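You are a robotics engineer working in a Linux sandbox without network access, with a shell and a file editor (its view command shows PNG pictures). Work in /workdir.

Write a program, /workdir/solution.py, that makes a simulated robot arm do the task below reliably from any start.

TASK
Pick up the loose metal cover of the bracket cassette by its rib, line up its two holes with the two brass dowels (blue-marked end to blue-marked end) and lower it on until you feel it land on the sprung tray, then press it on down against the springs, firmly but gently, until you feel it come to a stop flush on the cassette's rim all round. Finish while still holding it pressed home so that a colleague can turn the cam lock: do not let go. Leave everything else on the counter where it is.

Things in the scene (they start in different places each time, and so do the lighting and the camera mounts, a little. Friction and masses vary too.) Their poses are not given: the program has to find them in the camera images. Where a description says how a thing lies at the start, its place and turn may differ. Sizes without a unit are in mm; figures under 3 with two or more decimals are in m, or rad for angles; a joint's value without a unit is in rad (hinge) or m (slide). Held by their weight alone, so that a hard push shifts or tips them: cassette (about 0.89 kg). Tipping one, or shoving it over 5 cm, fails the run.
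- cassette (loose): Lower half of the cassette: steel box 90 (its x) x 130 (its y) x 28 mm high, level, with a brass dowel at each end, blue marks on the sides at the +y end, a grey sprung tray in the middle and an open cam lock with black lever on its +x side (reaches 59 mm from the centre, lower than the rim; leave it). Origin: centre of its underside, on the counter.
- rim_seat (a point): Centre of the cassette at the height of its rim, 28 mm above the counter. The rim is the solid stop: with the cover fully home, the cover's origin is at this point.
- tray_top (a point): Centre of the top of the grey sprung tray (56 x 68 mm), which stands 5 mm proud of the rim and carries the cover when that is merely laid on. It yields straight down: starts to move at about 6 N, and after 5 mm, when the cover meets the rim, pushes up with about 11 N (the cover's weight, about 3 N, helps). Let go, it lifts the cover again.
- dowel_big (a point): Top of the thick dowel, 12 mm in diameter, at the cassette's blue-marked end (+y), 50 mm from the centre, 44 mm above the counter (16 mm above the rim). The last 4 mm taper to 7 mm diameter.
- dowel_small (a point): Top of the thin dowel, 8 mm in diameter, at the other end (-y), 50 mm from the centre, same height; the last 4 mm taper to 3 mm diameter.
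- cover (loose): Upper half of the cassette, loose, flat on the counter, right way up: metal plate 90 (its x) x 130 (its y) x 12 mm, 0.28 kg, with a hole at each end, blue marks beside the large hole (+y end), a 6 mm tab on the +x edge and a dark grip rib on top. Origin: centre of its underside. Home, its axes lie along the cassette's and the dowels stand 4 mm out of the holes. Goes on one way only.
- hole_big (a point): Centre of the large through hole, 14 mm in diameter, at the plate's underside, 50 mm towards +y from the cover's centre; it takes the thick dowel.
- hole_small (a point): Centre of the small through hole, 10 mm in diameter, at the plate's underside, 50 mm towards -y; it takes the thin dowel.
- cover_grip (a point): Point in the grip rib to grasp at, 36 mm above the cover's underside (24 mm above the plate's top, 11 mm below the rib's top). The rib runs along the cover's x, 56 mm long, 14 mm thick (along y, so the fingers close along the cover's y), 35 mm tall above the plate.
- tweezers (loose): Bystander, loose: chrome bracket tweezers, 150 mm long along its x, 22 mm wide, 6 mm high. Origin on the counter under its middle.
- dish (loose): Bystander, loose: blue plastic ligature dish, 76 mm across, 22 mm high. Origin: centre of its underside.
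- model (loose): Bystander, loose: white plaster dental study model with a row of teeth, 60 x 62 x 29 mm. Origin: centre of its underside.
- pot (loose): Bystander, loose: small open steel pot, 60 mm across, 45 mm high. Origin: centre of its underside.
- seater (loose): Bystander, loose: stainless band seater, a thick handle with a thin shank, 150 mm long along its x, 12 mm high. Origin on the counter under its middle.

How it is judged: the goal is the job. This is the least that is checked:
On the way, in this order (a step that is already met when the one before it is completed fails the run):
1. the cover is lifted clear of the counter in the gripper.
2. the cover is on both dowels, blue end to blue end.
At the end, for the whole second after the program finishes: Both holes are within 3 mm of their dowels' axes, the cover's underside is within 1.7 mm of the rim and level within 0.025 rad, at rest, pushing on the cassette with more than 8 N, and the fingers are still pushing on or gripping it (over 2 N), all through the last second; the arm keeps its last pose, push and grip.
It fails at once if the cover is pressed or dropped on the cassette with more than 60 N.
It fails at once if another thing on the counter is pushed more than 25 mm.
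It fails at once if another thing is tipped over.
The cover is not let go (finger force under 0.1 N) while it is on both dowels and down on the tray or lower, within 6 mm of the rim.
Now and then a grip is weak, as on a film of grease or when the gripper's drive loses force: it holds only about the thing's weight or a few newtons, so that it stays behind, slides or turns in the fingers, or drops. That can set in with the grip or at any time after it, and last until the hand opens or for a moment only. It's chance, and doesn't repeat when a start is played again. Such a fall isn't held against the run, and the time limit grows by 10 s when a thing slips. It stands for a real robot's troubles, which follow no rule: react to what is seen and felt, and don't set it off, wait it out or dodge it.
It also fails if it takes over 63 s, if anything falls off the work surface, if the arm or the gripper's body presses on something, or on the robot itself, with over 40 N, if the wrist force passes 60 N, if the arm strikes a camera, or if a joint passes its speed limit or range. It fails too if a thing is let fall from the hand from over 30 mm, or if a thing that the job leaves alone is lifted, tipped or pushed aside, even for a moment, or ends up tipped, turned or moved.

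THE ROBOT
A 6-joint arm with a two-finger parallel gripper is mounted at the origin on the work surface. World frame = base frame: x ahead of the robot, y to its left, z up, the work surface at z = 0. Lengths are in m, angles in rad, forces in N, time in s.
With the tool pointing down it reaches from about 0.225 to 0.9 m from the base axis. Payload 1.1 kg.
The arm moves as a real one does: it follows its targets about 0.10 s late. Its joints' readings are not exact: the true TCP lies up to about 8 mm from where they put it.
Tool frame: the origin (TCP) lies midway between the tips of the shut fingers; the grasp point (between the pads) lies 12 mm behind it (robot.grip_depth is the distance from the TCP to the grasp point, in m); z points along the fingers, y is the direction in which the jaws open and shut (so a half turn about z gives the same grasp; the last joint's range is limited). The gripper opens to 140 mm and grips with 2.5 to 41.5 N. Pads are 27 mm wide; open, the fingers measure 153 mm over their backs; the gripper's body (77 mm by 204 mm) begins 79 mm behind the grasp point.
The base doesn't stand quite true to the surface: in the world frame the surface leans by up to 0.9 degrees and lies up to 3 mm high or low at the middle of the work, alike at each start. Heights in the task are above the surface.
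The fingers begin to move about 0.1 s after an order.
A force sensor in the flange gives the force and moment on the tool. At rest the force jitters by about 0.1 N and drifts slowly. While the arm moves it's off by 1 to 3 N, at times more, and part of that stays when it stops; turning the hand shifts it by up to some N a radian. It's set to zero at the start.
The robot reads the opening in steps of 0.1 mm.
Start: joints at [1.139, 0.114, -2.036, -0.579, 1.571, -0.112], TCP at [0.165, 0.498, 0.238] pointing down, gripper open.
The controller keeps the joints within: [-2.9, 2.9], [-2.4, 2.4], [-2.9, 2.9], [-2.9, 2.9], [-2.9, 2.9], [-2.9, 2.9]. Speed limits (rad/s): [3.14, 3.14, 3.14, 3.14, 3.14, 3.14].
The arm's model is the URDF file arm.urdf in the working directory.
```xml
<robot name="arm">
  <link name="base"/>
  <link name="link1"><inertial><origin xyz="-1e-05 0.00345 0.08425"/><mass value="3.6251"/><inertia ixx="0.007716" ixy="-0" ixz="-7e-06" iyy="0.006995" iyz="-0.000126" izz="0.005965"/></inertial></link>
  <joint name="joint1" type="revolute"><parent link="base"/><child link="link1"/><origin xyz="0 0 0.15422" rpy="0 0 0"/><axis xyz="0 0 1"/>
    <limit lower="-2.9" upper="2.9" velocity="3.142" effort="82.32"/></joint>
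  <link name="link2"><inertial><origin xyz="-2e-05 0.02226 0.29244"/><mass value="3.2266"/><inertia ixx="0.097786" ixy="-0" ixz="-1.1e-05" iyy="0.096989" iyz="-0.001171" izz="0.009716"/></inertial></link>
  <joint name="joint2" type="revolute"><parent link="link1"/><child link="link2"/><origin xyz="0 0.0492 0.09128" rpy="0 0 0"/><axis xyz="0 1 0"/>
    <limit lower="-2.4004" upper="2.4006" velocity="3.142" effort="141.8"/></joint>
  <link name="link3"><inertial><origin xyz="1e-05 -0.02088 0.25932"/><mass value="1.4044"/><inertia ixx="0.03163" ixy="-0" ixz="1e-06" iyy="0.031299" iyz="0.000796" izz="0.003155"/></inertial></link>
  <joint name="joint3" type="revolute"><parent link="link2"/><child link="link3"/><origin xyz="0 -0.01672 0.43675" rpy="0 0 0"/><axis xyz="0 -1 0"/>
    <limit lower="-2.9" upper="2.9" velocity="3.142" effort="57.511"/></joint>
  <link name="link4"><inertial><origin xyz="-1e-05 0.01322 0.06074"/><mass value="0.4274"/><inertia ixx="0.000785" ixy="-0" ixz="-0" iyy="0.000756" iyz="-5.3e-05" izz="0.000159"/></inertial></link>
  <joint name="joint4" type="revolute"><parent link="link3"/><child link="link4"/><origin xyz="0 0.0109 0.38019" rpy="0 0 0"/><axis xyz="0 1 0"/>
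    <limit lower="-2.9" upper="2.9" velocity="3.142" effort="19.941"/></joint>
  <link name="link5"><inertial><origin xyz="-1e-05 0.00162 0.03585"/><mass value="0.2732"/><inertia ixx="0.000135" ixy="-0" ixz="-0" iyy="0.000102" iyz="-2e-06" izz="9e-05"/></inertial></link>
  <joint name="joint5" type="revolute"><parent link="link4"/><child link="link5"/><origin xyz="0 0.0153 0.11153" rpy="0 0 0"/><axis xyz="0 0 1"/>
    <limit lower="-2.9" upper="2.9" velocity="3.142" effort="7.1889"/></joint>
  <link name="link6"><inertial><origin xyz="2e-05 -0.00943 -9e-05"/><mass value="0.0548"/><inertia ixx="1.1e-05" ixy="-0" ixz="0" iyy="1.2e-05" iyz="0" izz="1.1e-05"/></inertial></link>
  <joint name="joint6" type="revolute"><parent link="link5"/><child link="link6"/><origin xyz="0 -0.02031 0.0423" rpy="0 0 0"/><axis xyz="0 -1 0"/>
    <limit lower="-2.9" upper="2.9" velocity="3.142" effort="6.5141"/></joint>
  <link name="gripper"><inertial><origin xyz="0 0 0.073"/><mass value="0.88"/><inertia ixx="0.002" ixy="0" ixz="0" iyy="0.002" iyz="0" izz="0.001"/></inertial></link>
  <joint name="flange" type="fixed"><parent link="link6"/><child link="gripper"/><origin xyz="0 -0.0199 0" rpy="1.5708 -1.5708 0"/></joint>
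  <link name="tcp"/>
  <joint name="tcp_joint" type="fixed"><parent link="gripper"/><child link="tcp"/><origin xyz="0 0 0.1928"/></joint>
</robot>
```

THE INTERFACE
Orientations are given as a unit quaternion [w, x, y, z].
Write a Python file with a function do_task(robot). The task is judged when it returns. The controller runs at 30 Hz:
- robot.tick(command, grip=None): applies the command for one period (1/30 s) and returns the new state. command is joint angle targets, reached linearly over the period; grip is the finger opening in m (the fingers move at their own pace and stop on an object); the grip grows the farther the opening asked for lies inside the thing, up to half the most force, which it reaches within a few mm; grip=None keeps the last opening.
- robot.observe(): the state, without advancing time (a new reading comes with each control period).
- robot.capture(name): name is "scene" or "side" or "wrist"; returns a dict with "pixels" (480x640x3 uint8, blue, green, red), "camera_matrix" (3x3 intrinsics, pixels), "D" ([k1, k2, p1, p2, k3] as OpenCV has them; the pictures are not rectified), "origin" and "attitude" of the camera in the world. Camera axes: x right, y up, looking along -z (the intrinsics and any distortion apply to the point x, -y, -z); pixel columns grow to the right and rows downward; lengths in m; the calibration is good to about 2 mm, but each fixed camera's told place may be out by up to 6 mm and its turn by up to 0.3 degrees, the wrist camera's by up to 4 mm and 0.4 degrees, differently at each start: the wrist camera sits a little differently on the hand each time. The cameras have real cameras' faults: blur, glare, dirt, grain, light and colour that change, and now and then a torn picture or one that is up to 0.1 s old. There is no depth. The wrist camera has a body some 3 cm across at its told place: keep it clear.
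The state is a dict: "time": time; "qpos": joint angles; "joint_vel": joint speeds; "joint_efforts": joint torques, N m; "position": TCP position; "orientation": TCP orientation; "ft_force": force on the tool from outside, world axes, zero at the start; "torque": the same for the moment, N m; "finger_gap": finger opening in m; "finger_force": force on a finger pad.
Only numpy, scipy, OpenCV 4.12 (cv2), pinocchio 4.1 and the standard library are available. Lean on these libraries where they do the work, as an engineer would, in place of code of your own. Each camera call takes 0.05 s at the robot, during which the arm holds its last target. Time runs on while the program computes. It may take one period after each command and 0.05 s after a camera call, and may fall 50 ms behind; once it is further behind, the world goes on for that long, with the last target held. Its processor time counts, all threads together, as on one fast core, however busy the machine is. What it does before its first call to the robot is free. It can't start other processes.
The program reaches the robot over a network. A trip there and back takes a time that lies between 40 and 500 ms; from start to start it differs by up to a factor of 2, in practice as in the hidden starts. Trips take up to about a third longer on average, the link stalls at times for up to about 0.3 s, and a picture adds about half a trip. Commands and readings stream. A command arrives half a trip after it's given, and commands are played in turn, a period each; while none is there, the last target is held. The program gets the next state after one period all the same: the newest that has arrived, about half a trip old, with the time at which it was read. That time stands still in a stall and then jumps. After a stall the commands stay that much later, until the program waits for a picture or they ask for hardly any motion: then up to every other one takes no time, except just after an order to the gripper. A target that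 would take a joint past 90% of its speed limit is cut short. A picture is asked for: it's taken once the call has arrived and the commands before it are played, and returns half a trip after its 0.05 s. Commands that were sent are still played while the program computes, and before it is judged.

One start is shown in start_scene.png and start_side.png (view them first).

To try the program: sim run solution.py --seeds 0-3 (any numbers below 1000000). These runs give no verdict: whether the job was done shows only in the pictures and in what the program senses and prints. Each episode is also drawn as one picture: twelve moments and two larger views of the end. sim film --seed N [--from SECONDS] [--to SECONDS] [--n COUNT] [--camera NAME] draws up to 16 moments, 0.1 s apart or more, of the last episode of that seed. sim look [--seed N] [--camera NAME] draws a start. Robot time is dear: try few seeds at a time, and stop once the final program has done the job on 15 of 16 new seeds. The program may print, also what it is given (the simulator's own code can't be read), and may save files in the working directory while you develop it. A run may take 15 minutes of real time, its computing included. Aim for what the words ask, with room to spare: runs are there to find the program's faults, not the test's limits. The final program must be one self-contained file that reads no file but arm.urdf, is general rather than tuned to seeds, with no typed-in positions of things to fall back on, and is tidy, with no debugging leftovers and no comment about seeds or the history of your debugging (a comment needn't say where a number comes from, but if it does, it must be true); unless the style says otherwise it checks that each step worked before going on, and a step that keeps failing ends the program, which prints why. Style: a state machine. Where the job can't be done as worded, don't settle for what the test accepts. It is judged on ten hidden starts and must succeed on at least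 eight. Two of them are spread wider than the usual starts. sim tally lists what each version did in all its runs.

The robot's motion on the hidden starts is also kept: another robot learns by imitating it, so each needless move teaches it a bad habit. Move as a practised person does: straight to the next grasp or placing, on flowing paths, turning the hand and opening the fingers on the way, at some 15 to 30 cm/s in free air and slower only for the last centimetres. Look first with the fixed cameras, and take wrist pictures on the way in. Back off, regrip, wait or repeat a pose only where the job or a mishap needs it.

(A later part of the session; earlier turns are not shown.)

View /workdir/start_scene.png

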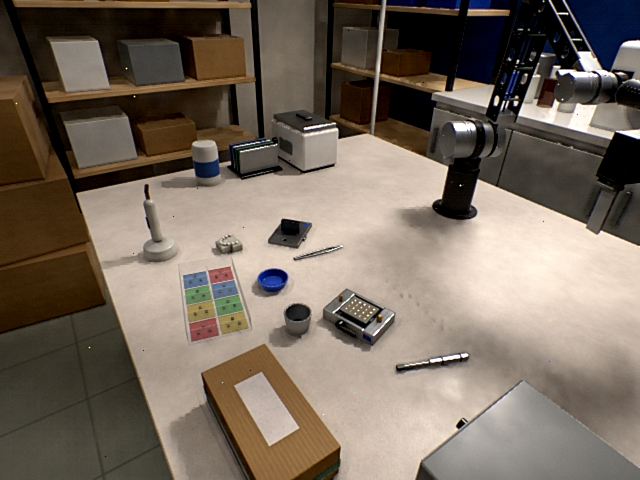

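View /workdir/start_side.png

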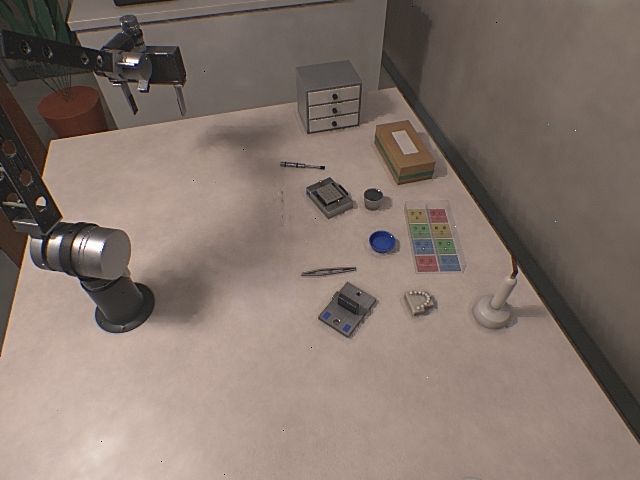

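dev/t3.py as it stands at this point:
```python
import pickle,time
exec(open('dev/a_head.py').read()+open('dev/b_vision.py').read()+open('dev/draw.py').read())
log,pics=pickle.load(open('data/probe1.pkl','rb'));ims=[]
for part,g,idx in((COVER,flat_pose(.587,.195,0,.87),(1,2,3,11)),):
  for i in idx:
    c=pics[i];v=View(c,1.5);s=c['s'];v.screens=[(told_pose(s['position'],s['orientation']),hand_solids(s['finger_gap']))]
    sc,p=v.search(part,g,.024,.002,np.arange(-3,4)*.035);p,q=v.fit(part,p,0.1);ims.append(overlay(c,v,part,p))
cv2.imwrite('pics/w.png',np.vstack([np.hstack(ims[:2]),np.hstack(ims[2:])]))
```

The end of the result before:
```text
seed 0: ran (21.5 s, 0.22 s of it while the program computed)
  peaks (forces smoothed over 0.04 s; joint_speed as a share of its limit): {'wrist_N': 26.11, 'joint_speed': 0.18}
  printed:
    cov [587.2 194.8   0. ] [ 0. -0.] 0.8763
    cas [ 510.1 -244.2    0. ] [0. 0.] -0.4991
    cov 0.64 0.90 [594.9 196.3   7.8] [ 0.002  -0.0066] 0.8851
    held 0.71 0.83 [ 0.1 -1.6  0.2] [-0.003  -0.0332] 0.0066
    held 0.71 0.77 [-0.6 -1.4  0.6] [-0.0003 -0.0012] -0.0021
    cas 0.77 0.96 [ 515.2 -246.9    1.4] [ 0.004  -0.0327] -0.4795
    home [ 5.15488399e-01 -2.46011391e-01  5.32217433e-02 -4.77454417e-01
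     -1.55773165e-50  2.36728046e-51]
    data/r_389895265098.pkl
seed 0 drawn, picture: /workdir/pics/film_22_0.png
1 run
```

```bash
cd /workdir; export OMP_NUM_THREADS=1 OPENBLAS_NUM_THREADS=1; cat > dev/lg.py <<'E'
import pickle,sys
exec(open('dev/a_head.py').read()+open('dev/b_vision.py').read()+open('dev/c_arm.py').read()+open('dev/draw.py').read())
m=pin.buildModelFromUrdf('arm.urdf');d=m.createData();f=m.getFrameId('tcp')
def fk(q): pin.framesForwardKinematics(m,d,q);return d.oMf[f].copy()
np.set_printoptions(suppress=True,linewidth=200)
if __name__=='__main__':
  log,pics=pickle.load(open(sys.argv[1],'rb'));tags=sys.argv[2].split(',');n=int(sys.argv[3])
  i0=[i for i,l in enumerate(log) if l[0]==tags[0]][0]
  f0=np.mean([l[2]['ft_force'] for l in log[i0-6:i0]],0);t0=np.mean([l[2]['torque'] for l in log[i0-6:i0]],0)
  for i,(tag,q,s) in enumerate(log):
    if tag in tags and i%n==0:
        T=fk(q);F=s['ft_force']-f0;M=s['torque']-t0;Ts=told_pose(s['position'],s['orientation'])
        print(tag,f"{s['time']:.2f} z{T.translation[2]*1e3:.2f}",np.round((s['position']-T.translation)*1e3,2),np.round(hand_place(T,0)[4:]*1e3,1),np.round(hand_place(Ts,0)[4:]*1e3,1),'F',np.round(F,1),'M',np.round(M,2),'Mc',np.round(M-np.cross([0,0,-0.217],F),2)[:2],f"{s['finger_gap']*1e3:.1f} {s['finger_force']:.1f}")
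E
python dev/lg.py data/r_389895265098.pkl lower,hold,rock4,rock5 3;  python dev/lg.py data/r_389895265098.pkl grasp,carry,sight,over 4
python - <<'E'
import pickle,cv2,numpy as np
log,pics=pickle.load(open('data/r_389895265098.pkl','rb'))
ims=[p['pixels'] for p in pics[2:]]
cv2.imwrite('pics/w.png',cv2.resize(np.vstack([np.hstack(ims[:2]),np.hstack(ims[2:])]),None,fx=1.5,fy=1.5))
E
```

View /workdir/pics/w.png

```text
lower 9.12 z74.89 [ 0.06 -0.02  0.49] [ 0. -0.] [-0.1 -0.2] F [-0.1 -0.3 -0.3] M [-0.    0.01 -0.01] Mc [ 0.06 -0.01] 13.9 20.7
lower 9.22 z73.89 [0.03 0.   1.39] [ 0. -0.] [-0.  -0.1] F [-0.2 -0.3 -0.2] M [-0.01  0.01 -0.  ] Mc [ 0.07 -0.03] 13.9 20.7
lower 9.32 z72.89 [ 0.12 -0.06  2.03] [0. 0.] [-0.3 -0.4] F [ 0.1 -0.  -0. ] M [ 0.   -0.02  0.01] Mc [0.01 0.01] 13.9 20.7
lower 9.41 z71.89 [ 0.04 -0.01  2.06] [0. 0.] [-0.1 -0.1] F [-0.1  0.2  0.1] M [ 0.    0.01 -0.  ] Mc [-0.04 -0.02] 13.9 20.7
lower 9.52 z70.89 [-0.03  0.03  1.88] [ 0. -0.] [0.1 0.1] F [ 0.1 -0.2 -0.7] M [-0.   -0.01 -0.  ] Mc [0.04 0.02] 13.9 20.7
lower 9.62 z69.89 [-0.07  0.06  1.96] [0. 0.] [0.2 0.3] F [ 0.4 -0.3 -0.2] M [-0.01  0.   -0.01] Mc [0.05 0.08] 13.9 20.7
lower 9.72 z68.89 [ 0.04 -0.    2.36] [0. 0.] [-0.  -0.1] F [-0.1 -0.5 -0.5] M [-0.01 -0.02  0.  ] Mc [ 0.1  -0.03] 13.9 20.7
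lower 9.82 z67.89 [ 0.05 -0.01  2.42] [-0. -0.] [-0.1 -0.1] F [ 0.6 -0.6 -0.2] M [-0.01 -0.01  0.  ] Mc [0.11 0.11] 13.9 20.7
lower 9.92 z66.89 [0.   0.02 2.43] [-0. -0.] [0. 0.] F [ 0.1 -0.2  0.3] M [-0.02 -0.01 -0.01] Mc [0.03 0.02] 13.9 20.7
lower 10.03 z65.89 [-0.    0.02  2.33] [ 0. -0.] [0. 0.] F [-0.3 -0.1 -0.7] M [-0.02  0.01  0.  ] Mc [ 0.01 -0.05] 13.9 20.7
lower 10.12 z64.89 [0.01 0.01 2.43] [0. 0.] [0. 0.] F [ 0.7 -0.   0.2] M [ 0. -0.  0.] Mc [0.01 0.14] 13.9 20.7
lower 10.22 z63.89 [0.   0.02 2.34] [ 0. -0.] [0. 0.] F [-0.2  0.3  0.3] M [ 0.02  0.01 -0.  ] Mc [-0.05 -0.03] 13.9 20.7
lower 10.32 z62.89 [-0.06  0.06  2.38] [0. 0.] [0.1 0.2] F [ 0.1 -0.4  0.2] M [ 0.02  0.04 -0.  ] Mc [0.12 0.06] 13.9 20.7
lower 10.43 z61.89 [-0.24  0.17  2.17] [-0. -0.] [0.4 0.6] F [0.1 0.6 0.3] M [ 0.14  0.13 -0.05] Mc [0.01 0.15] 13.9 20.7
lower 10.51 z60.89 [-0.27  0.2   2.29] [ 0. -0.] [0.5 0.7] F [-0.4  1.1  0.3] M [ 0.17  0.16 -0.04] Mc [-0.08  0.07] 13.9 20.7
lower 10.62 z59.89 [-0.25  0.19  2.13] [0. 0.] [0.5 0.6] F [-0.4  0.9  0.5] M [ 0.18  0.17 -0.05] Mc [-0.01  0.07] 13.9 20.7
lower 10.72 z58.89 [-0.11  0.11  2.25] [0. 0.] [0.2 0.3] F [-0.5  0.6  0.5] M [ 0.19  0.16 -0.04] Mc [0.06 0.06] 13.9 20.7
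lower 10.82 z57.89 [-0.06  0.08  2.29] [-0.  0.] [0.2 0.2] F [-0.7  0.5  0.5] M [ 0.21  0.18 -0.04] Mc [0.09 0.02] 13.9 20.7
lower 10.93 z57.14 [-0.03  0.06  2.08] [-0. -0.] [0.2 0.1] F [-1.3  1.3  1.7] M [ 0.33  0.32 -0.04] Mc [0.05 0.05] 13.9 20.7
lower 11.03 z56.89 [ 0.51 -0.26  2.12] [0. 0.] [-1.  -1.9] F [-1.9  1.4  6. ] M [ 0.5   0.55 -0.  ] Mc [0.19 0.14] 13.9 20.7
lower 11.12 z56.64 [ 0.64 -0.34  1.7 ] [0. 0.] [-1.2 -2.2] F [-2.4  1.   6. ] M [0.51 0.58 0.  ] Mc [0.28 0.07] 13.9 20.7
lower 11.22 z56.39 [ 0.65 -0.35  1.44] [-0. -0.] [-1.1 -2. ] F [-2.1  1.2  6.6] M [ 0.53  0.57 -0.  ] Mc [0.27 0.11] 13.9 20.7
lower 11.32 z56.14 [ 0.66 -0.35  1.37] [0. 0.] [-1.  -1.9] F [-2.8  1.1  6.6] M [0.53 0.57 0.01] Mc [ 0.29 -0.05] 13.9 20.7
lower 11.42 z55.89 [ 0.67 -0.36  1.33] [-0. -0.] [-0.9 -1.8] F [-2.6  0.6  6.8] M [0.52 0.57 0.01] Mc [ 0.39 -0.  ] 13.9 20.8
lower 11.53 z55.64 [ 0.66 -0.35  1.25] [ 0. -0.] [-0.9 -1.8] F [-2.1  0.8  7.1] M [0.48 0.48 0.01] Mc [0.31 0.02] 13.9 20.8
lower 11.62 z55.39 [ 0.67 -0.35  1.25] [-0.  0.] [-0.9 -1.8] F [-2.3  1.   7.4] M [ 0.5   0.49 -0.  ] Mc [ 0.27 -0.01] 13.9 20.8
lower 11.72 z55.14 [ 0.67 -0.35  1.26] [-0. -0.] [-0.9 -1.8] F [-2.   1.1  8.1] M [0.54 0.51 0.  ] Mc [0.3  0.07] 13.9 20.8
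lower 11.82 z54.89 [ 0.7  -0.38  1.32] [-0.  0.] [-1.  -1.9] F [-2.   0.9  7.7] M [0.53 0.56 0.01] Mc [0.34 0.13] 13.9 20.8
lower 11.91 z54.64 [ 0.7  -0.38  1.36] [0. 0.] [-1.  -1.9] F [-2.   1.   8.5] M [0.54 0.55 0.01] Mc [0.33 0.12] 13.9 20.8
lower 12.02 z54.39 [ 0.71 -0.38  1.37] [0. 0.] [-1. -2.] F [-1.8  1.   8. ] M [0.56 0.57 0.  ] Mc [0.33 0.17] 13.9 20.8
lower 12.12 z54.14 [ 0.73 -0.4   1.39] [-0. -0.] [-1.1 -2. ] F [-1.9  0.9  8.7] M [0.56 0.61 0.01] Mc [0.36 0.2 ] 13.9 20.8
lower 12.22 z53.89 [ 0.74 -0.4   1.41] [-0. -0.] [-1.1 -2.1] F [-2.4  1.6  8.8] M [0.58 0.62 0.01] Mc [0.24 0.09] 13.9 20.8
lower 12.32 z53.64 [ 0.76 -0.42  1.46] [0. 0.] [-1.2 -2.2] F [-2.6  1.6  9. ] M [0.58 0.65 0.02] Mc [0.24 0.09] 13.9 20.8
lower 12.42 z53.39 [ 0.77 -0.43  1.51] [-0.  0.] [-1.2 -2.2] F [-3.   1.5  9.1] M [0.6  0.71 0.02] Mc [0.29 0.05] 13.9 20.8
lower 12.52 z53.14 [ 0.8  -0.45  1.55] [0. 0.] [-1.3 -2.3] F [-2.5  1.6  9.2] M [ 0.63  0.71 -0.  ] Mc [0.28 0.17] 13.9 20.8
lower 12.62 z52.89 [ 0.8  -0.45  1.57] [-0. -0.] [-1.3 -2.3] F [-2.4  1.5 10. ] M [ 0.63  0.71 -0.01] Mc [0.3  0.18] 13.9 20.8
lower 12.72 z52.64 [ 0.83 -0.49  1.61] [0. 0.] [-1.4 -2.5] F [-2.9  1.8 10.4] M [0.65 0.77 0.01] Mc [0.26 0.14] 13.9 20.8
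lower 12.81 z52.39 [ 0.87 -0.54  1.74] [ 0. -0.] [-1.6 -2.6] F [-2.9  2.3 11.1] M [0.69 0.85 0.04] Mc [0.19 0.22] 13.9 20.8
lower 12.93 z52.14 [ 1.05 -0.64  1.92] [0. 0.] [-2.  -3.2] F [-2.9  1.3 11.5] M [0.67 0.74 0.02] Mc [0.4  0.12] 13.9 20.8
lower 13.03 z51.89 [ 1.16 -0.72  2.08] [0. 0.] [-2.3 -3.6] F [-2.9  0.7 12. ] M [0.64 0.75 0.02] Mc [0.49 0.12] 13.9 20.8
lower 13.12 z51.64 [ 1.28 -0.79  2.26] [-0.  0.] [-2.5 -4. ] F [-2.7  1.1 12.5] M [0.65 0.72 0.  ] Mc [0.42 0.13] 13.9 20.8
lower 13.22 z51.39 [ 1.41 -0.87  2.43] [0. 0.] [-2.8 -4.5] F [-3.4  0.7 13.8] M [0.7  0.78 0.02] Mc [0.54 0.05] 13.9 20.9
lower 13.32 z51.14 [ 1.53 -0.94  2.61] [0. 0.] [-3.1 -5. ] F [-3.2  0.6 14.2] M [0.69 0.78 0.01] Mc [0.56 0.09] 13.9 20.9
lower 13.43 z50.89 [ 1.67 -1.02  2.81] [-0. -0.] [-3.4 -5.5] F [-3.6  1.3 15.1] M [ 0.71  0.78 -0.  ] Mc [ 0.42 -0.02] 13.9 20.9
lower 13.53 z50.64 [ 1.81 -1.1   3.03] [-0. -0.] [-3.7 -6. ] F [-4.   1.4 16.3] M [0.77 0.85 0.01] Mc [ 0.46 -0.01] 13.9 20.9
lower 13.62 z50.39 [ 1.94 -1.18  3.23] [-0.  0.] [-4.  -6.5] F [-4.2  1.4 16.6] M [ 0.76  0.84 -0.01] Mc [ 0.47 -0.07] 13.9 20.9
lower 13.72 z50.14 [ 2.09 -1.26  3.45] [-0. -0.] [-4.3 -7. ] F [-4.7  1.4 17.8] M [0.83 0.92 0.01] Mc [ 0.52 -0.11] 13.9 20.9
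lower 13.82 z49.89 [ 2.23 -1.34  3.66] [-0. -0.] [-4.6 -7.5] F [-4.   1.6 18.3] M [0.8  0.85 0.  ] Mc [ 0.45 -0.03] 13.9 20.9
hold 13.93 z49.72 [ 2.37 -1.42  3.8 ] [ 0. -0.] [-4.9 -8.1] F [-4.6  1.8 20.1] M [0.9  0.96 0.02] Mc [ 0.5  -0.03] 14.0 20.9
hold 14.02 z49.72 [ 2.51 -1.5   3.78] [ 0. -0.] [-5.2 -8.6] F [-4.7  2.4 20.6] M [0.91 0.96 0.  ] Mc [ 0.4  -0.07] 14.0 20.9
hold 14.12 z49.72 [ 2.64 -1.58  3.77] [ 0. -0.] [-5.5 -9.1] F [-4.7  2.3 21.6] M [0.96 1.01 0.02] Mc [ 0.47 -0.01] 14.0 20.9
hold 14.22 z49.72 [ 2.66 -1.59  3.77] [ 0. -0.] [-5.5 -9.2] F [-4.9  3.  21.3] M [0.97 1.02 0.03] Mc [ 0.33 -0.05] 14.0 20.9
hold 14.32 z49.72 [ 2.66 -1.59  3.77] [ 0. -0.] [-5.5 -9.2] F [-4.7  2.8 21.2] M [0.97 1.02 0.03] Mc [ 0.36 -0.01] 14.0 20.9
hold 14.43 z49.72 [ 2.66 -1.59  3.77] [ 0. -0.] [-5.5 -9.2] F [-4.9  2.7 21.2] M [0.98 1.01 0.02] Mc [ 0.4  -0.05] 14.0 20.9
hold 14.72 z49.72 [ 2.66 -1.59  3.77] [ 0. -0.] [-5.5 -9.2] F [-5.1  2.7 21.3] M [0.96 1.04 0.02] Mc [ 0.38 -0.06] 14.0 20.9
rock4 14.82 z49.73 [ 2.66 -1.51  3.77] [ 3. -0.] [-5.5 -9.2] F [-4.9  2.8 21.4] M [0.97 1.02 0.03] Mc [ 0.37 -0.04] 14.0 20.9
rock4 14.92 z49.74 [ 2.67 -1.44  3.76] [ 6. -0.] [-5.5 -9.2] F [-5.4  2.1 20.8] M [0.87 1.11 0.  ] Mc [ 0.43 -0.07] 14.0 20.9
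rock4 15.02 z49.72 [ 2.91 -1.39  3.79] [ 9. -0.] [-4.4 -9.4] F [-5.1  0.5 18.9] M [ 0.52  0.96 -0.02] Mc [ 0.41 -0.15] 13.9 20.8
rock4 15.12 z49.69 [ 3.05 -1.31  3.82] [12. -0.] [-1.3 -9.5] F [-5.4  1.2 20. ] M [ 0.53  1.02 -0.03] Mc [ 0.28 -0.15] 13.9 20.8
rock4 15.22 z49.66 [ 3.16 -1.24  3.84] [15. -0.] [ 1.6 -9.7] F [-5.5  1.6 21.3] M [ 0.57  1.09 -0.03] Mc [ 0.21 -0.09] 13.9 20.7
rock4 15.32 z49.65 [ 3.24 -1.18  3.84] [18. -0.] [ 4.3 -9.7] F [-5.5  2.1 21.6] M [ 0.55  1.13 -0.05] Mc [ 0.11 -0.07] 13.9 20.7
rock4 15.42 z49.66 [ 3.32 -1.17  3.83] [19. -0.] [ 6.7 -9.8] F [-6.2  2.3 22.2] M [ 0.5   1.16 -0.04] Mc [ 0.   -0.19] 13.9 20.7
rock4 15.53 z49.68 [ 3.41 -1.27  3.8 ] [16. -0.] [ 9.7 -9.8] F [-5.2  2.3 19.9] M [ 0.33  0.96 -0.01] Mc [-0.17 -0.16] 13.9 20.8
rock4 15.61 z49.67 [ 3.44 -1.35  3.8 ] [13. -0.] [10.2 -9.8] F [-5.   2.2 19.7] M [ 0.32  0.92 -0.  ] Mc [-0.16 -0.17] 13.9 20.8
rock4 15.72 z49.65 [ 3.45 -1.46  3.83] [10. -0.] [ 9.8 -9.8] F [-3.4  3.7 18.5] M [0.57 0.72 0.  ] Mc [-0.23 -0.02] 13.9 20.8
rock4 15.82 z49.60 [ 3.48 -1.6   3.88] [ 7. -0.] [ 7.2 -9.9] F [-3.3  3.  17.1] M [0.68 0.65 0.03] Mc [ 0.03 -0.07] 13.9 20.7
rock4 15.93 z49.52 [ 3.48 -1.7   3.95] [ 4. -0.] [  4.5 -10.1] F [-3.5  2.8 17.3] M [0.8  0.69 0.05] Mc [ 0.19 -0.07] 13.9 20.8
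rock4 16.02 z49.46 [ 3.49 -1.8   4.02] [ 1. -0.] [  1.6 -10.3] F [-3.5  2.1 18.4] M [0.88 0.72 0.09] Mc [ 0.41 -0.04] 13.9 20.8
rock4 16.11 z49.40 [ 3.5  -1.9   4.07] [-2. -0.] [ -0.9 -10.4] F [-4.   2.3 18.3] M [0.9  0.76 0.08] Mc [ 0.4 -0.1] 13.9 20.8
rock4 16.22 z49.35 [ 3.52 -2.02  4.11] [-5. -0.] [ -4.3 -10.6] F [-3.7  2.1 18.3] M [0.84 0.69 0.06] Mc [ 0.4  -0.13] 13.9 20.9
rock4 16.32 z49.30 [ 3.53 -2.12  4.15] [-8. -0.] [ -7.5 -10.7] F [-4.2  2.1 18.7] M [0.85 0.73 0.06] Mc [ 0.4  -0.19] 14.0 20.9
rock4 16.40 z49.25 [ 3.55 -2.22  4.2 ] [-11.  -0.] [-10.2 -10.7] F [-4.6  1.5 18.7] M [0.83 0.74 0.07] Mc [ 0.5  -0.25] 14.0 20.9
rock4 16.52 z49.20 [ 3.57 -2.34  4.23] [-14.  -0.] [-14.1 -10.8] F [-3.7  1.8 18.4] M [0.74 0.68 0.05] Mc [ 0.36 -0.12] 14.0 21.0
rock4 16.62 z49.14 [ 3.59 -2.43  4.28] [-17.  -0.] [-16.3 -10.9] F [-3.3  1.5 17.7] M [0.71 0.6  0.05] Mc [ 0.39 -0.13] 14.0 21.0
rock4 16.72 z49.09 [ 3.6  -2.53  4.33] [-20.  -0.] [-19.  -10.9] F [-3.2  1.7 17.7] M [0.65 0.57 0.03] Mc [ 0.28 -0.13] 14.1 21.0
rock4 16.82 z49.03 [ 3.62 -2.49  4.38] [-17.  -0.] [-22.4 -11. ] F [-3.2  1.1 17.8] M [0.63 0.63 0.03] Mc [ 0.4  -0.07] 14.1 21.0
rock4 16.93 z48.97 [ 3.64 -2.45  4.43] [-14.  -0.] [-25.4 -11.1] F [-3.1  0.6 18. ] M [0.56 0.64 0.03] Mc [ 0.44 -0.04] 14.1 21.1
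rock4 17.02 z48.91 [ 3.64 -2.37  4.49] [-11.  -0.] [-25.5 -11.1] F [-4.   0.2 18.7] M [0.53 0.75 0.04] Mc [ 0.48 -0.11] 14.1 21.1
rock4 17.12 z48.87 [ 3.65 -2.28  4.52] [-8. -0.] [-24.6 -11.3] F [-4.2 -1.1 20.2] M [0.24 0.82 0.02] Mc [ 0.47 -0.09] 14.1 21.0
rock4 17.23 z48.85 [ 3.65 -2.2   4.49] [-5. -0.] [-21.8 -11.3] F [-6.1 -0.1 23.1] M [0.43 1.17 0.  ] Mc [ 0.44 -0.15] 14.1 21.0
rock4 17.32 z48.89 [ 3.83 -2.12  4.45] [-2. -0.] [-18.7 -11.7] F [-5.7  0.3 22.6] M [ 0.42  1.06 -0.02] Mc [ 0.35 -0.18] 14.1 20.9
rock5 17.42 z48.92 [ 3.95 -2.06  4.42] [-0.  1.] [-16. -12.] F [-5.6  0.4 23. ] M [ 0.44  1.04 -0.04] Mc [ 0.36 -0.18] 14.0 20.8
rock5 17.52 z48.97 [ 3.96 -2.05  4.37] [-0.  4.] [-12.7 -12. ] F [-6.5  1.  24.4] M [ 0.51  1.17 -0.04] Mc [ 0.29 -0.24] 14.0 20.7
rock5 17.62 z49.02 [ 3.88 -2.03  4.31] [-0.  7.] [-10.2 -11.4] F [-6.3  1.1 23.5] M [ 0.51  1.11 -0.06] Mc [ 0.27 -0.26] 14.0 20.7
rock5 17.73 z49.07 [ 3.91 -2.06  4.27] [-0. 10.] [-8.9 -9.3] F [-5.9  1.5 22. ] M [ 0.46  0.84 -0.06] Mc [ 0.14 -0.44] 14.0 20.7
rock5 17.82 z49.10 [ 3.93 -2.12  4.25] [-0. 13.] [-7.8 -7.3] F [-5.2  2.3 22.4] M [ 0.63  0.66 -0.05] Mc [ 0.12 -0.46] 14.0 20.7
rock5 17.92 z49.12 [ 3.93 -2.2   4.23] [-0. 16.] [-7.3 -4.6] F [-4.6  3.  21.9] M [ 0.65  0.54 -0.04] Mc [ 0.   -0.45] 14.0 20.7
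rock5 18.02 z49.13 [ 3.89 -2.25  4.21] [-0. 19.] [-7.3 -1.3] F [-4.9  3.  23.4] M [ 0.73  0.65 -0.02] Mc [ 0.07 -0.43] 14.0 20.7
rock5 18.12 z49.17 [ 3.93 -2.28  4.18] [-0. 18.] [-7.3  1.5] F [-4.2  2.8 21.9] M [ 0.63  0.47 -0.03] Mc [ 0.03 -0.45] 14.0 20.7
rock5 18.23 z49.19 [ 3.98 -2.28  4.13] [-0. 15.] [-7.3  5. ] F [-5.8  2.5 23.3] M [ 0.73  0.74 -0.  ] Mc [ 0.19 -0.53] 14.1 20.8
rock5 18.32 z49.23 [ 4.04 -2.28  4.09] [-0. 12.] [-7.2  6. ] F [-5.   2.2 22. ] M [0.66 0.66 0.04] Mc [ 0.18 -0.43] 14.1 20.8
rock5 18.43 z49.25 [ 4.17 -2.3   4.08] [-0.  9.] [-7.7  4.9] F [-4.5  1.2 19.4] M [0.42 0.55 0.05] Mc [ 0.16 -0.42] 14.1 20.8
rock5 18.52 z49.21 [ 4.27 -2.27  4.15] [-0.  6.] [-8.7  2.4] F [-2.9 -1.  16.9] M [0.04 0.32 0.08] Mc [ 0.26 -0.31] 14.0 20.8
rock5 18.62 z49.13 [ 4.36 -2.25  4.25] [-0.  3.] [-8.8 -0.3] F [-2.  -1.3 15.4] M [-0.05  0.19  0.09] Mc [ 0.23 -0.24] 14.0 20.7
rock5 18.73 z49.01 [ 4.44 -2.2   4.39] [-0. -0.] [-8.7 -3.6] F [-1.  -1.3 13.8] M [-0.11  0.1   0.1 ] Mc [ 0.18 -0.11] 14.0 20.7
rock5 18.82 z48.87 [ 4.5  -2.18  4.52] [-0. -3.] [-8.8 -6.5] F [-0.7 -0.9 14. ] M [-0.08  0.12  0.11] Mc [ 0.13 -0.03] 14.0 20.6
rock5 18.93 z48.73 [ 4.57 -2.19  4.65] [-0. -6.] [-8.9 -9.9] F [-0.5 -1.5 15. ] M [-0.02  0.25  0.12] Mc [0.3  0.15] 14.0 20.6
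rock5 19.02 z48.61 [ 4.66 -2.19  4.76] [-0. -9.] [ -9.  -12.8] F [-0.5 -1.7 15.6] M [0.03 0.32 0.12] Mc [0.41 0.21] 14.0 20.6
rock5 19.12 z48.51 [ 4.76 -2.19  4.85] [ -0. -12.] [ -9.1 -16.4] F [-0.3 -1.4 16.3] M [0.08 0.31 0.09] Mc [0.39 0.24] 14.0 20.7
rock5 19.22 z48.41 [ 4.87 -2.19  4.93] [ -0. -15.] [ -9.1 -19.5] F [-0.5 -0.3 16.3] M [0.13 0.31 0.06] Mc [0.21 0.21] 13.9 20.7
rock5 19.32 z48.32 [ 4.99 -2.2   5.  ] [ -0. -18.] [ -9.1 -23.1] F [-0.4 -0.6 16.1] M [0.1  0.25 0.05] Mc [0.23 0.17] 13.9 20.7
rock5 19.43 z48.22 [ 5.06 -2.21  5.09] [ -0. -19.] [ -9.2 -26.4] F [-0.3 -0.6 16.5] M [0.13 0.24 0.05] Mc [0.25 0.18] 13.9 20.7
rock5 19.52 z48.13 [ 5.02 -2.21  5.16] [ -0. -16.] [ -9.2 -29.7] F [ 0.3 -0.9 16.2] M [0.11 0.15 0.04] Mc [0.31 0.22] 13.9 20.7
rock5 19.62 z48.04 [ 4.98 -2.22  5.24] [ -0. -13.] [ -9.3 -31.8] F [ 0.3  0.1 17.8] M [0.2  0.21 0.04] Mc [0.19 0.27] 13.9 20.7
rock5 19.73 z47.97 [ 4.9  -2.22  5.3 ] [ -0. -10.] [ -9.2 -31.5] F [ 0.7  0.2 18.4] M [0.19 0.07 0.04] Mc [0.16 0.21] 13.9 20.7
rock5 19.82 z47.92 [ 4.84 -2.25  5.32] [-0. -7.] [ -8.1 -29.3] F [-1.2  2.5 21.5] M [0.66 0.33 0.05] Mc [0.12 0.07] 13.9 20.7
rock5 19.92 z47.92 [ 4.76 -2.26  5.29] [-0. -4.] [ -8.  -26.9] F [-4.   4.  26.3] M [0.99 0.78 0.04] Mc [ 0.12 -0.08] 13.9 20.7
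rock5 20.02 z48.04 [ 4.69 -2.28  5.17] [-0. -1.] [ -8.2 -23.7] F [-5.4  4.6 27.7] M [1.03 0.87 0.06] Mc [ 0.03 -0.29] 13.9 20.8
grasp 3.37 z108.18 [-0.71 -0.33  1.59] [0. 0.] [-0.  -0.4] F [-0.6  0.  -0.2] M [0.02 0.04 0.  ] Mc [ 0.02 -0.09] 50.0 0.0
grasp 3.50 z98.05 [-3.68 -0.87 11.51] [-0.  0.] [ 0.  -0.3] F [-0.7  1.   0. ] M [ 0.04  0.06 -0.01] Mc [-0.18 -0.09] 50.0 0.0
grasp 3.63 z77.05 [-4.13 -0.85 26.61] [-0. -0.] [ 0.4 -2.1] F [-1.6 -0.1 -0.8] M [0.   0.04 0.  ] Mc [ 0.03 -0.29] 50.0 0.0
grasp 3.77 z53.20 [-1.27 -0.15 32.98] [0. 0.] [ 0.2 -1. ] F [-0.8 -0.3  0.9] M [-0.    0.07 -0.01] Mc [ 0.06 -0.1 ] 50.0 0.0
grasp 3.89 z37.17 [ 0.92  0.35 27.08] [-0.  0.] [ 0.3 -1.1] F [-0.   0.8 -0.7] M [ 0.04  0.03 -0.  ] Mc [-0.12  0.02] 50.0 0.0
grasp 4.03 z32.39 [-0.1   0.11  8.85] [ 0. -0.] [-0.6  2.9] F [-1.6  1.2  0.1] M [ 0.05  0.06 -0.01] Mc [-0.21 -0.29] 50.0 0.0
grasp 4.17 z32.29 [-0.43  0.04 -0.19] [-0.  0.] [-0.7  3. ] F [-1.   0.3 -0.4] M [ 0.03  0.05 -0.01] Mc [-0.04 -0.18] 50.0 0.0
grasp 4.30 z32.29 [ 0.18  0.18 -0.29] [-0.  0.] [-0.   0.3] F [-0.3  0.6  0.1] M [ 0.04  0.02 -0.  ] Mc [-0.1  -0.04] 47.5 0.0
grasp 4.43 z32.29 [0.3  0.21 0.08] [-0.  0.] [ 0.1 -0.4] F [-0.8  0.8 -0.3] M [ 0.02  0.04 -0.  ] Mc [-0.15 -0.12] 22.9 0.0
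grasp 4.57 z32.29 [0.19 0.19 0.15] [-0.  0.] [ 0.1 -0.7] F [-0.2  0.6 -0.4] M [-0.03 -0.16  0.  ] Mc [-0.16 -0.2 ] 13.9 20.7
carry 4.70 z32.39 [0.2  0.19 0.07] [-0.  0.] [ 0.1 -0.7] F [-0.8  0.8 -0.1] M [-0.03 -0.1   0.  ] Mc [-0.22 -0.27] 13.9 20.7
carry 4.83 z37.22 [ 0.17  0.18 -4.78] [-0.  0.] [ 0.1 -0.7] F [-0.5  0.6 -0.1] M [-0.02 -0.18  0.03] Mc [-0.14 -0.28] 13.9 20.7
carry 4.97 z53.41 [ -0.97  -0.06 -20.09] [-0.  0.] [-0.5  2.4] F [-0.9  0.6 -3.4] M [ 0.03  0.07 -0.  ] Mc [-0.1  -0.12] 13.9 20.7
carry 5.10 z77.51 [ -1.64   1.57 -34.03] [-0. -0.] [-1.3  6.1] F [-2.3  0.7 -5.1] M [0.03 0.08 0.  ] Mc [-0.12 -0.43] 13.9 20.7
carry 5.22 z98.73 [  4.22  16.4  -34.17] [-0. -0.] [-0.8  3.7] F [ 0.8 -0.1 -3. ] M [0.08 0.01 0.  ] Mc [0.1  0.18] 13.9 20.7
carry 5.37 z108.96 [ 14.07  38.98 -17.22] [-0.  0.] [ 1.  -2.6] F [-0.4  1.9 -1.6] M [ 0.17 -0.02  0.01] Mc [-0.24 -0.11] 13.9 20.7
carry 5.50 z110.29 [18.68 49.62 -2.24] [-0.  0.] [ 1.4 -5.6] F [-1.1  0.2 -1.9] M [ 0.11 -0.05 -0.  ] Mc [ 0.06 -0.29] 13.9 20.7
carry 5.63 z110.29 [18.11 50.06  1.53] [-0.  0.] [ 0.6 -2.1] F [-1.4  1.  -2.3] M [ 0.01  0.01 -0.01] Mc [-0.21 -0.29] 13.9 20.7
carry 5.76 z110.29 [18.4  51.83  0.96] [-0.  0.] [ 0.3 -0. ] F [ 0.6 -1.5 -2.7] M [ 0.02  0.02 -0.01] Mc [0.34 0.15] 13.9 20.7
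carry 5.90 z110.29 [17.59 49.56  0.73] [-0. -0.] [0.3 0.4] F [ 0.6 -3.5 -1.2] M [-0.03  0.   -0.01] Mc [0.73 0.13] 13.9 20.7
carry 6.03 z110.29 [17.68 49.55  0.76] [-0.  0.] [0.4 0.2] F [ 2.  -1.5 -2.3] M [-0.05 -0.03 -0.02] Mc [0.28 0.4 ] 13.9 20.7
carry 6.17 z110.29 [17.74 49.56  0.77] [-0.  0.] [0.4 0.1] F [ 0.9 -2.9 -1.6] M [-0.07 -0.06 -0.05] Mc [0.56 0.13] 13.9 20.7
carry 6.30 z110.29 [17.81 49.56  0.78] [ 0. -0.] [0.4 0. ] F [-0.1 -4.3 -2.5] M [-0.07 -0.03 -0.03] Mc [ 0.86 -0.05] 13.9 20.7
carry 6.42 z110.29 [18.65 51.73  0.79] [ 0. -0.] [ 0.4 -0. ] F [ 0.2 -3.3 -3.9] M [-0.1  -0.03 -0.04] Mc [0.62 0.  ] 13.9 20.7
carry 6.57 z110.29 [17.92 49.57  0.79] [ 0. -0.] [ 0.3 -0.1] F [ 0.1 -5.7 -3.4] M [-0.13 -0.04 -0.05] Mc [ 1.1  -0.01] 13.9 20.7
carry 6.70 z110.29 [16.35 45.12  0.79] [-0.  0.] [ 0.3 -0.1] F [ 4.4 -4.8 -1.6] M [-0.15 -0.06 -0.06] Mc [0.89 0.89] 13.9 20.7
carry 6.83 z110.29 [ 9.61 27.07  0.8 ] [-0.  0.] [ 0.2 -0.2] F [ 2.2 -6.9 -2.5] M [-0.28 -0.02 -0.08] Mc [1.21 0.47] 13.9 20.7
sight 6.97 z110.29 [1.76 7.24 0.96] [-0.  0.] [-0.4 -0.6] F [ 0.6 -7.  -2.7] M [-0.33  0.04 -0.07] Mc [1.19 0.17] 13.9 20.7
sight 7.10 z110.29 [-0.21  0.64  0.71] [-0.  0.] [-0.3 -0.7] F [ 1.1 -5.5 -2.5] M [-0.24 -0.02 -0.07] Mc [0.96 0.23] 13.9 20.7
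over 7.43 z110.29 [-0.47  0.65 -0.01] [ 0. -0.] [0.3 0.3] F [ 1.6 -5.6 -2.7] M [-0.19 -0.04 -0.08] Mc [1.02 0.32] 13.9 20.7
over 7.57 z110.29 [-6.81  3.99 -0.04] [-0. -0.] [0.3 0.3] F [ 1.6 -5.4 -2.8] M [-0.19 -0.02 -0.07] Mc [0.98 0.33] 13.9 20.7
over 7.70 z109.04 [-19.95  10.62   1.51] [-0.  0.] [-0.4 -0.9] F [ 0.8 -4.9 -3.3] M [-0.16  0.04 -0.05] Mc [0.9  0.21] 13.9 20.7
over 7.83 z103.09 [-29.    14.73   7.15] [-0.  0.] [-0.5 -1. ] F [ 0.8 -4.8 -2. ] M [-0.16  0.03 -0.07] Mc [0.9  0.21] 13.9 20.7
over 7.97 z92.76 [-24.92  12.34  14.03] [-0. -0.] [-1.3 -2.3] F [ 1.1 -5.9 -1.9] M [-0.23 -0.03 -0.07] Mc [1.05 0.2 ] 13.9 20.7
over 8.10 z82.42 [-11.99   5.4   15.21] [-0. -0.] [-0.8 -1.5] F [ 2.4 -5.7 -1.8] M [-0.24 -0.12 -0.06] Mc [0.99 0.4 ] 13.9 20.7
over 8.22 z76.47 [-2.56  0.43 10.04] [0. 0.] [0.6 0.7] F [ 1.3 -5.9 -1.8] M [-0.24 -0.09 -0.07] Mc [1.04 0.19] 13.9 20.7
over 8.36 z75.22 [-0.33 -0.39  2.81] [0. 0.] [1.1 1.6] F [ 1.2 -7.2 -2.8] M [-0.21 -0.04 -0.06] Mc [1.35 0.23] 13.9 20.7
over 8.49 z75.22 [ 0.31 -0.44  0.66] [0. 0.] [-0.1 -0.4] F [ 1.6 -5.9 -2.7] M [-0.2  -0.04 -0.06] Mc [1.09 0.31] 13.9 20.7
over 8.63 z75.22 [ 0.34 -0.25  0.58] [0. 0.] [-0.5 -1. ] F [ 1.5 -6.  -2.9] M [-0.2  -0.03 -0.06] Mc [1.11 0.31] 13.9 20.7
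over 8.96 z75.22 [ 0.15 -0.08  0.42] [0. 0.] [-0.4 -0.6] F [ 1.7 -5.9 -2.4] M [-0.2  -0.02 -0.06] Mc [1.07 0.35] 13.9 20.7
over 9.09 z75.22 [ 0.07 -0.03  0.19] [0. 0.] [-0.2 -0.3] F [ 0.9 -5.9 -2.4] M [-0.21 -0.03 -0.07] Mc [1.07 0.18] 13.9 20.7
```

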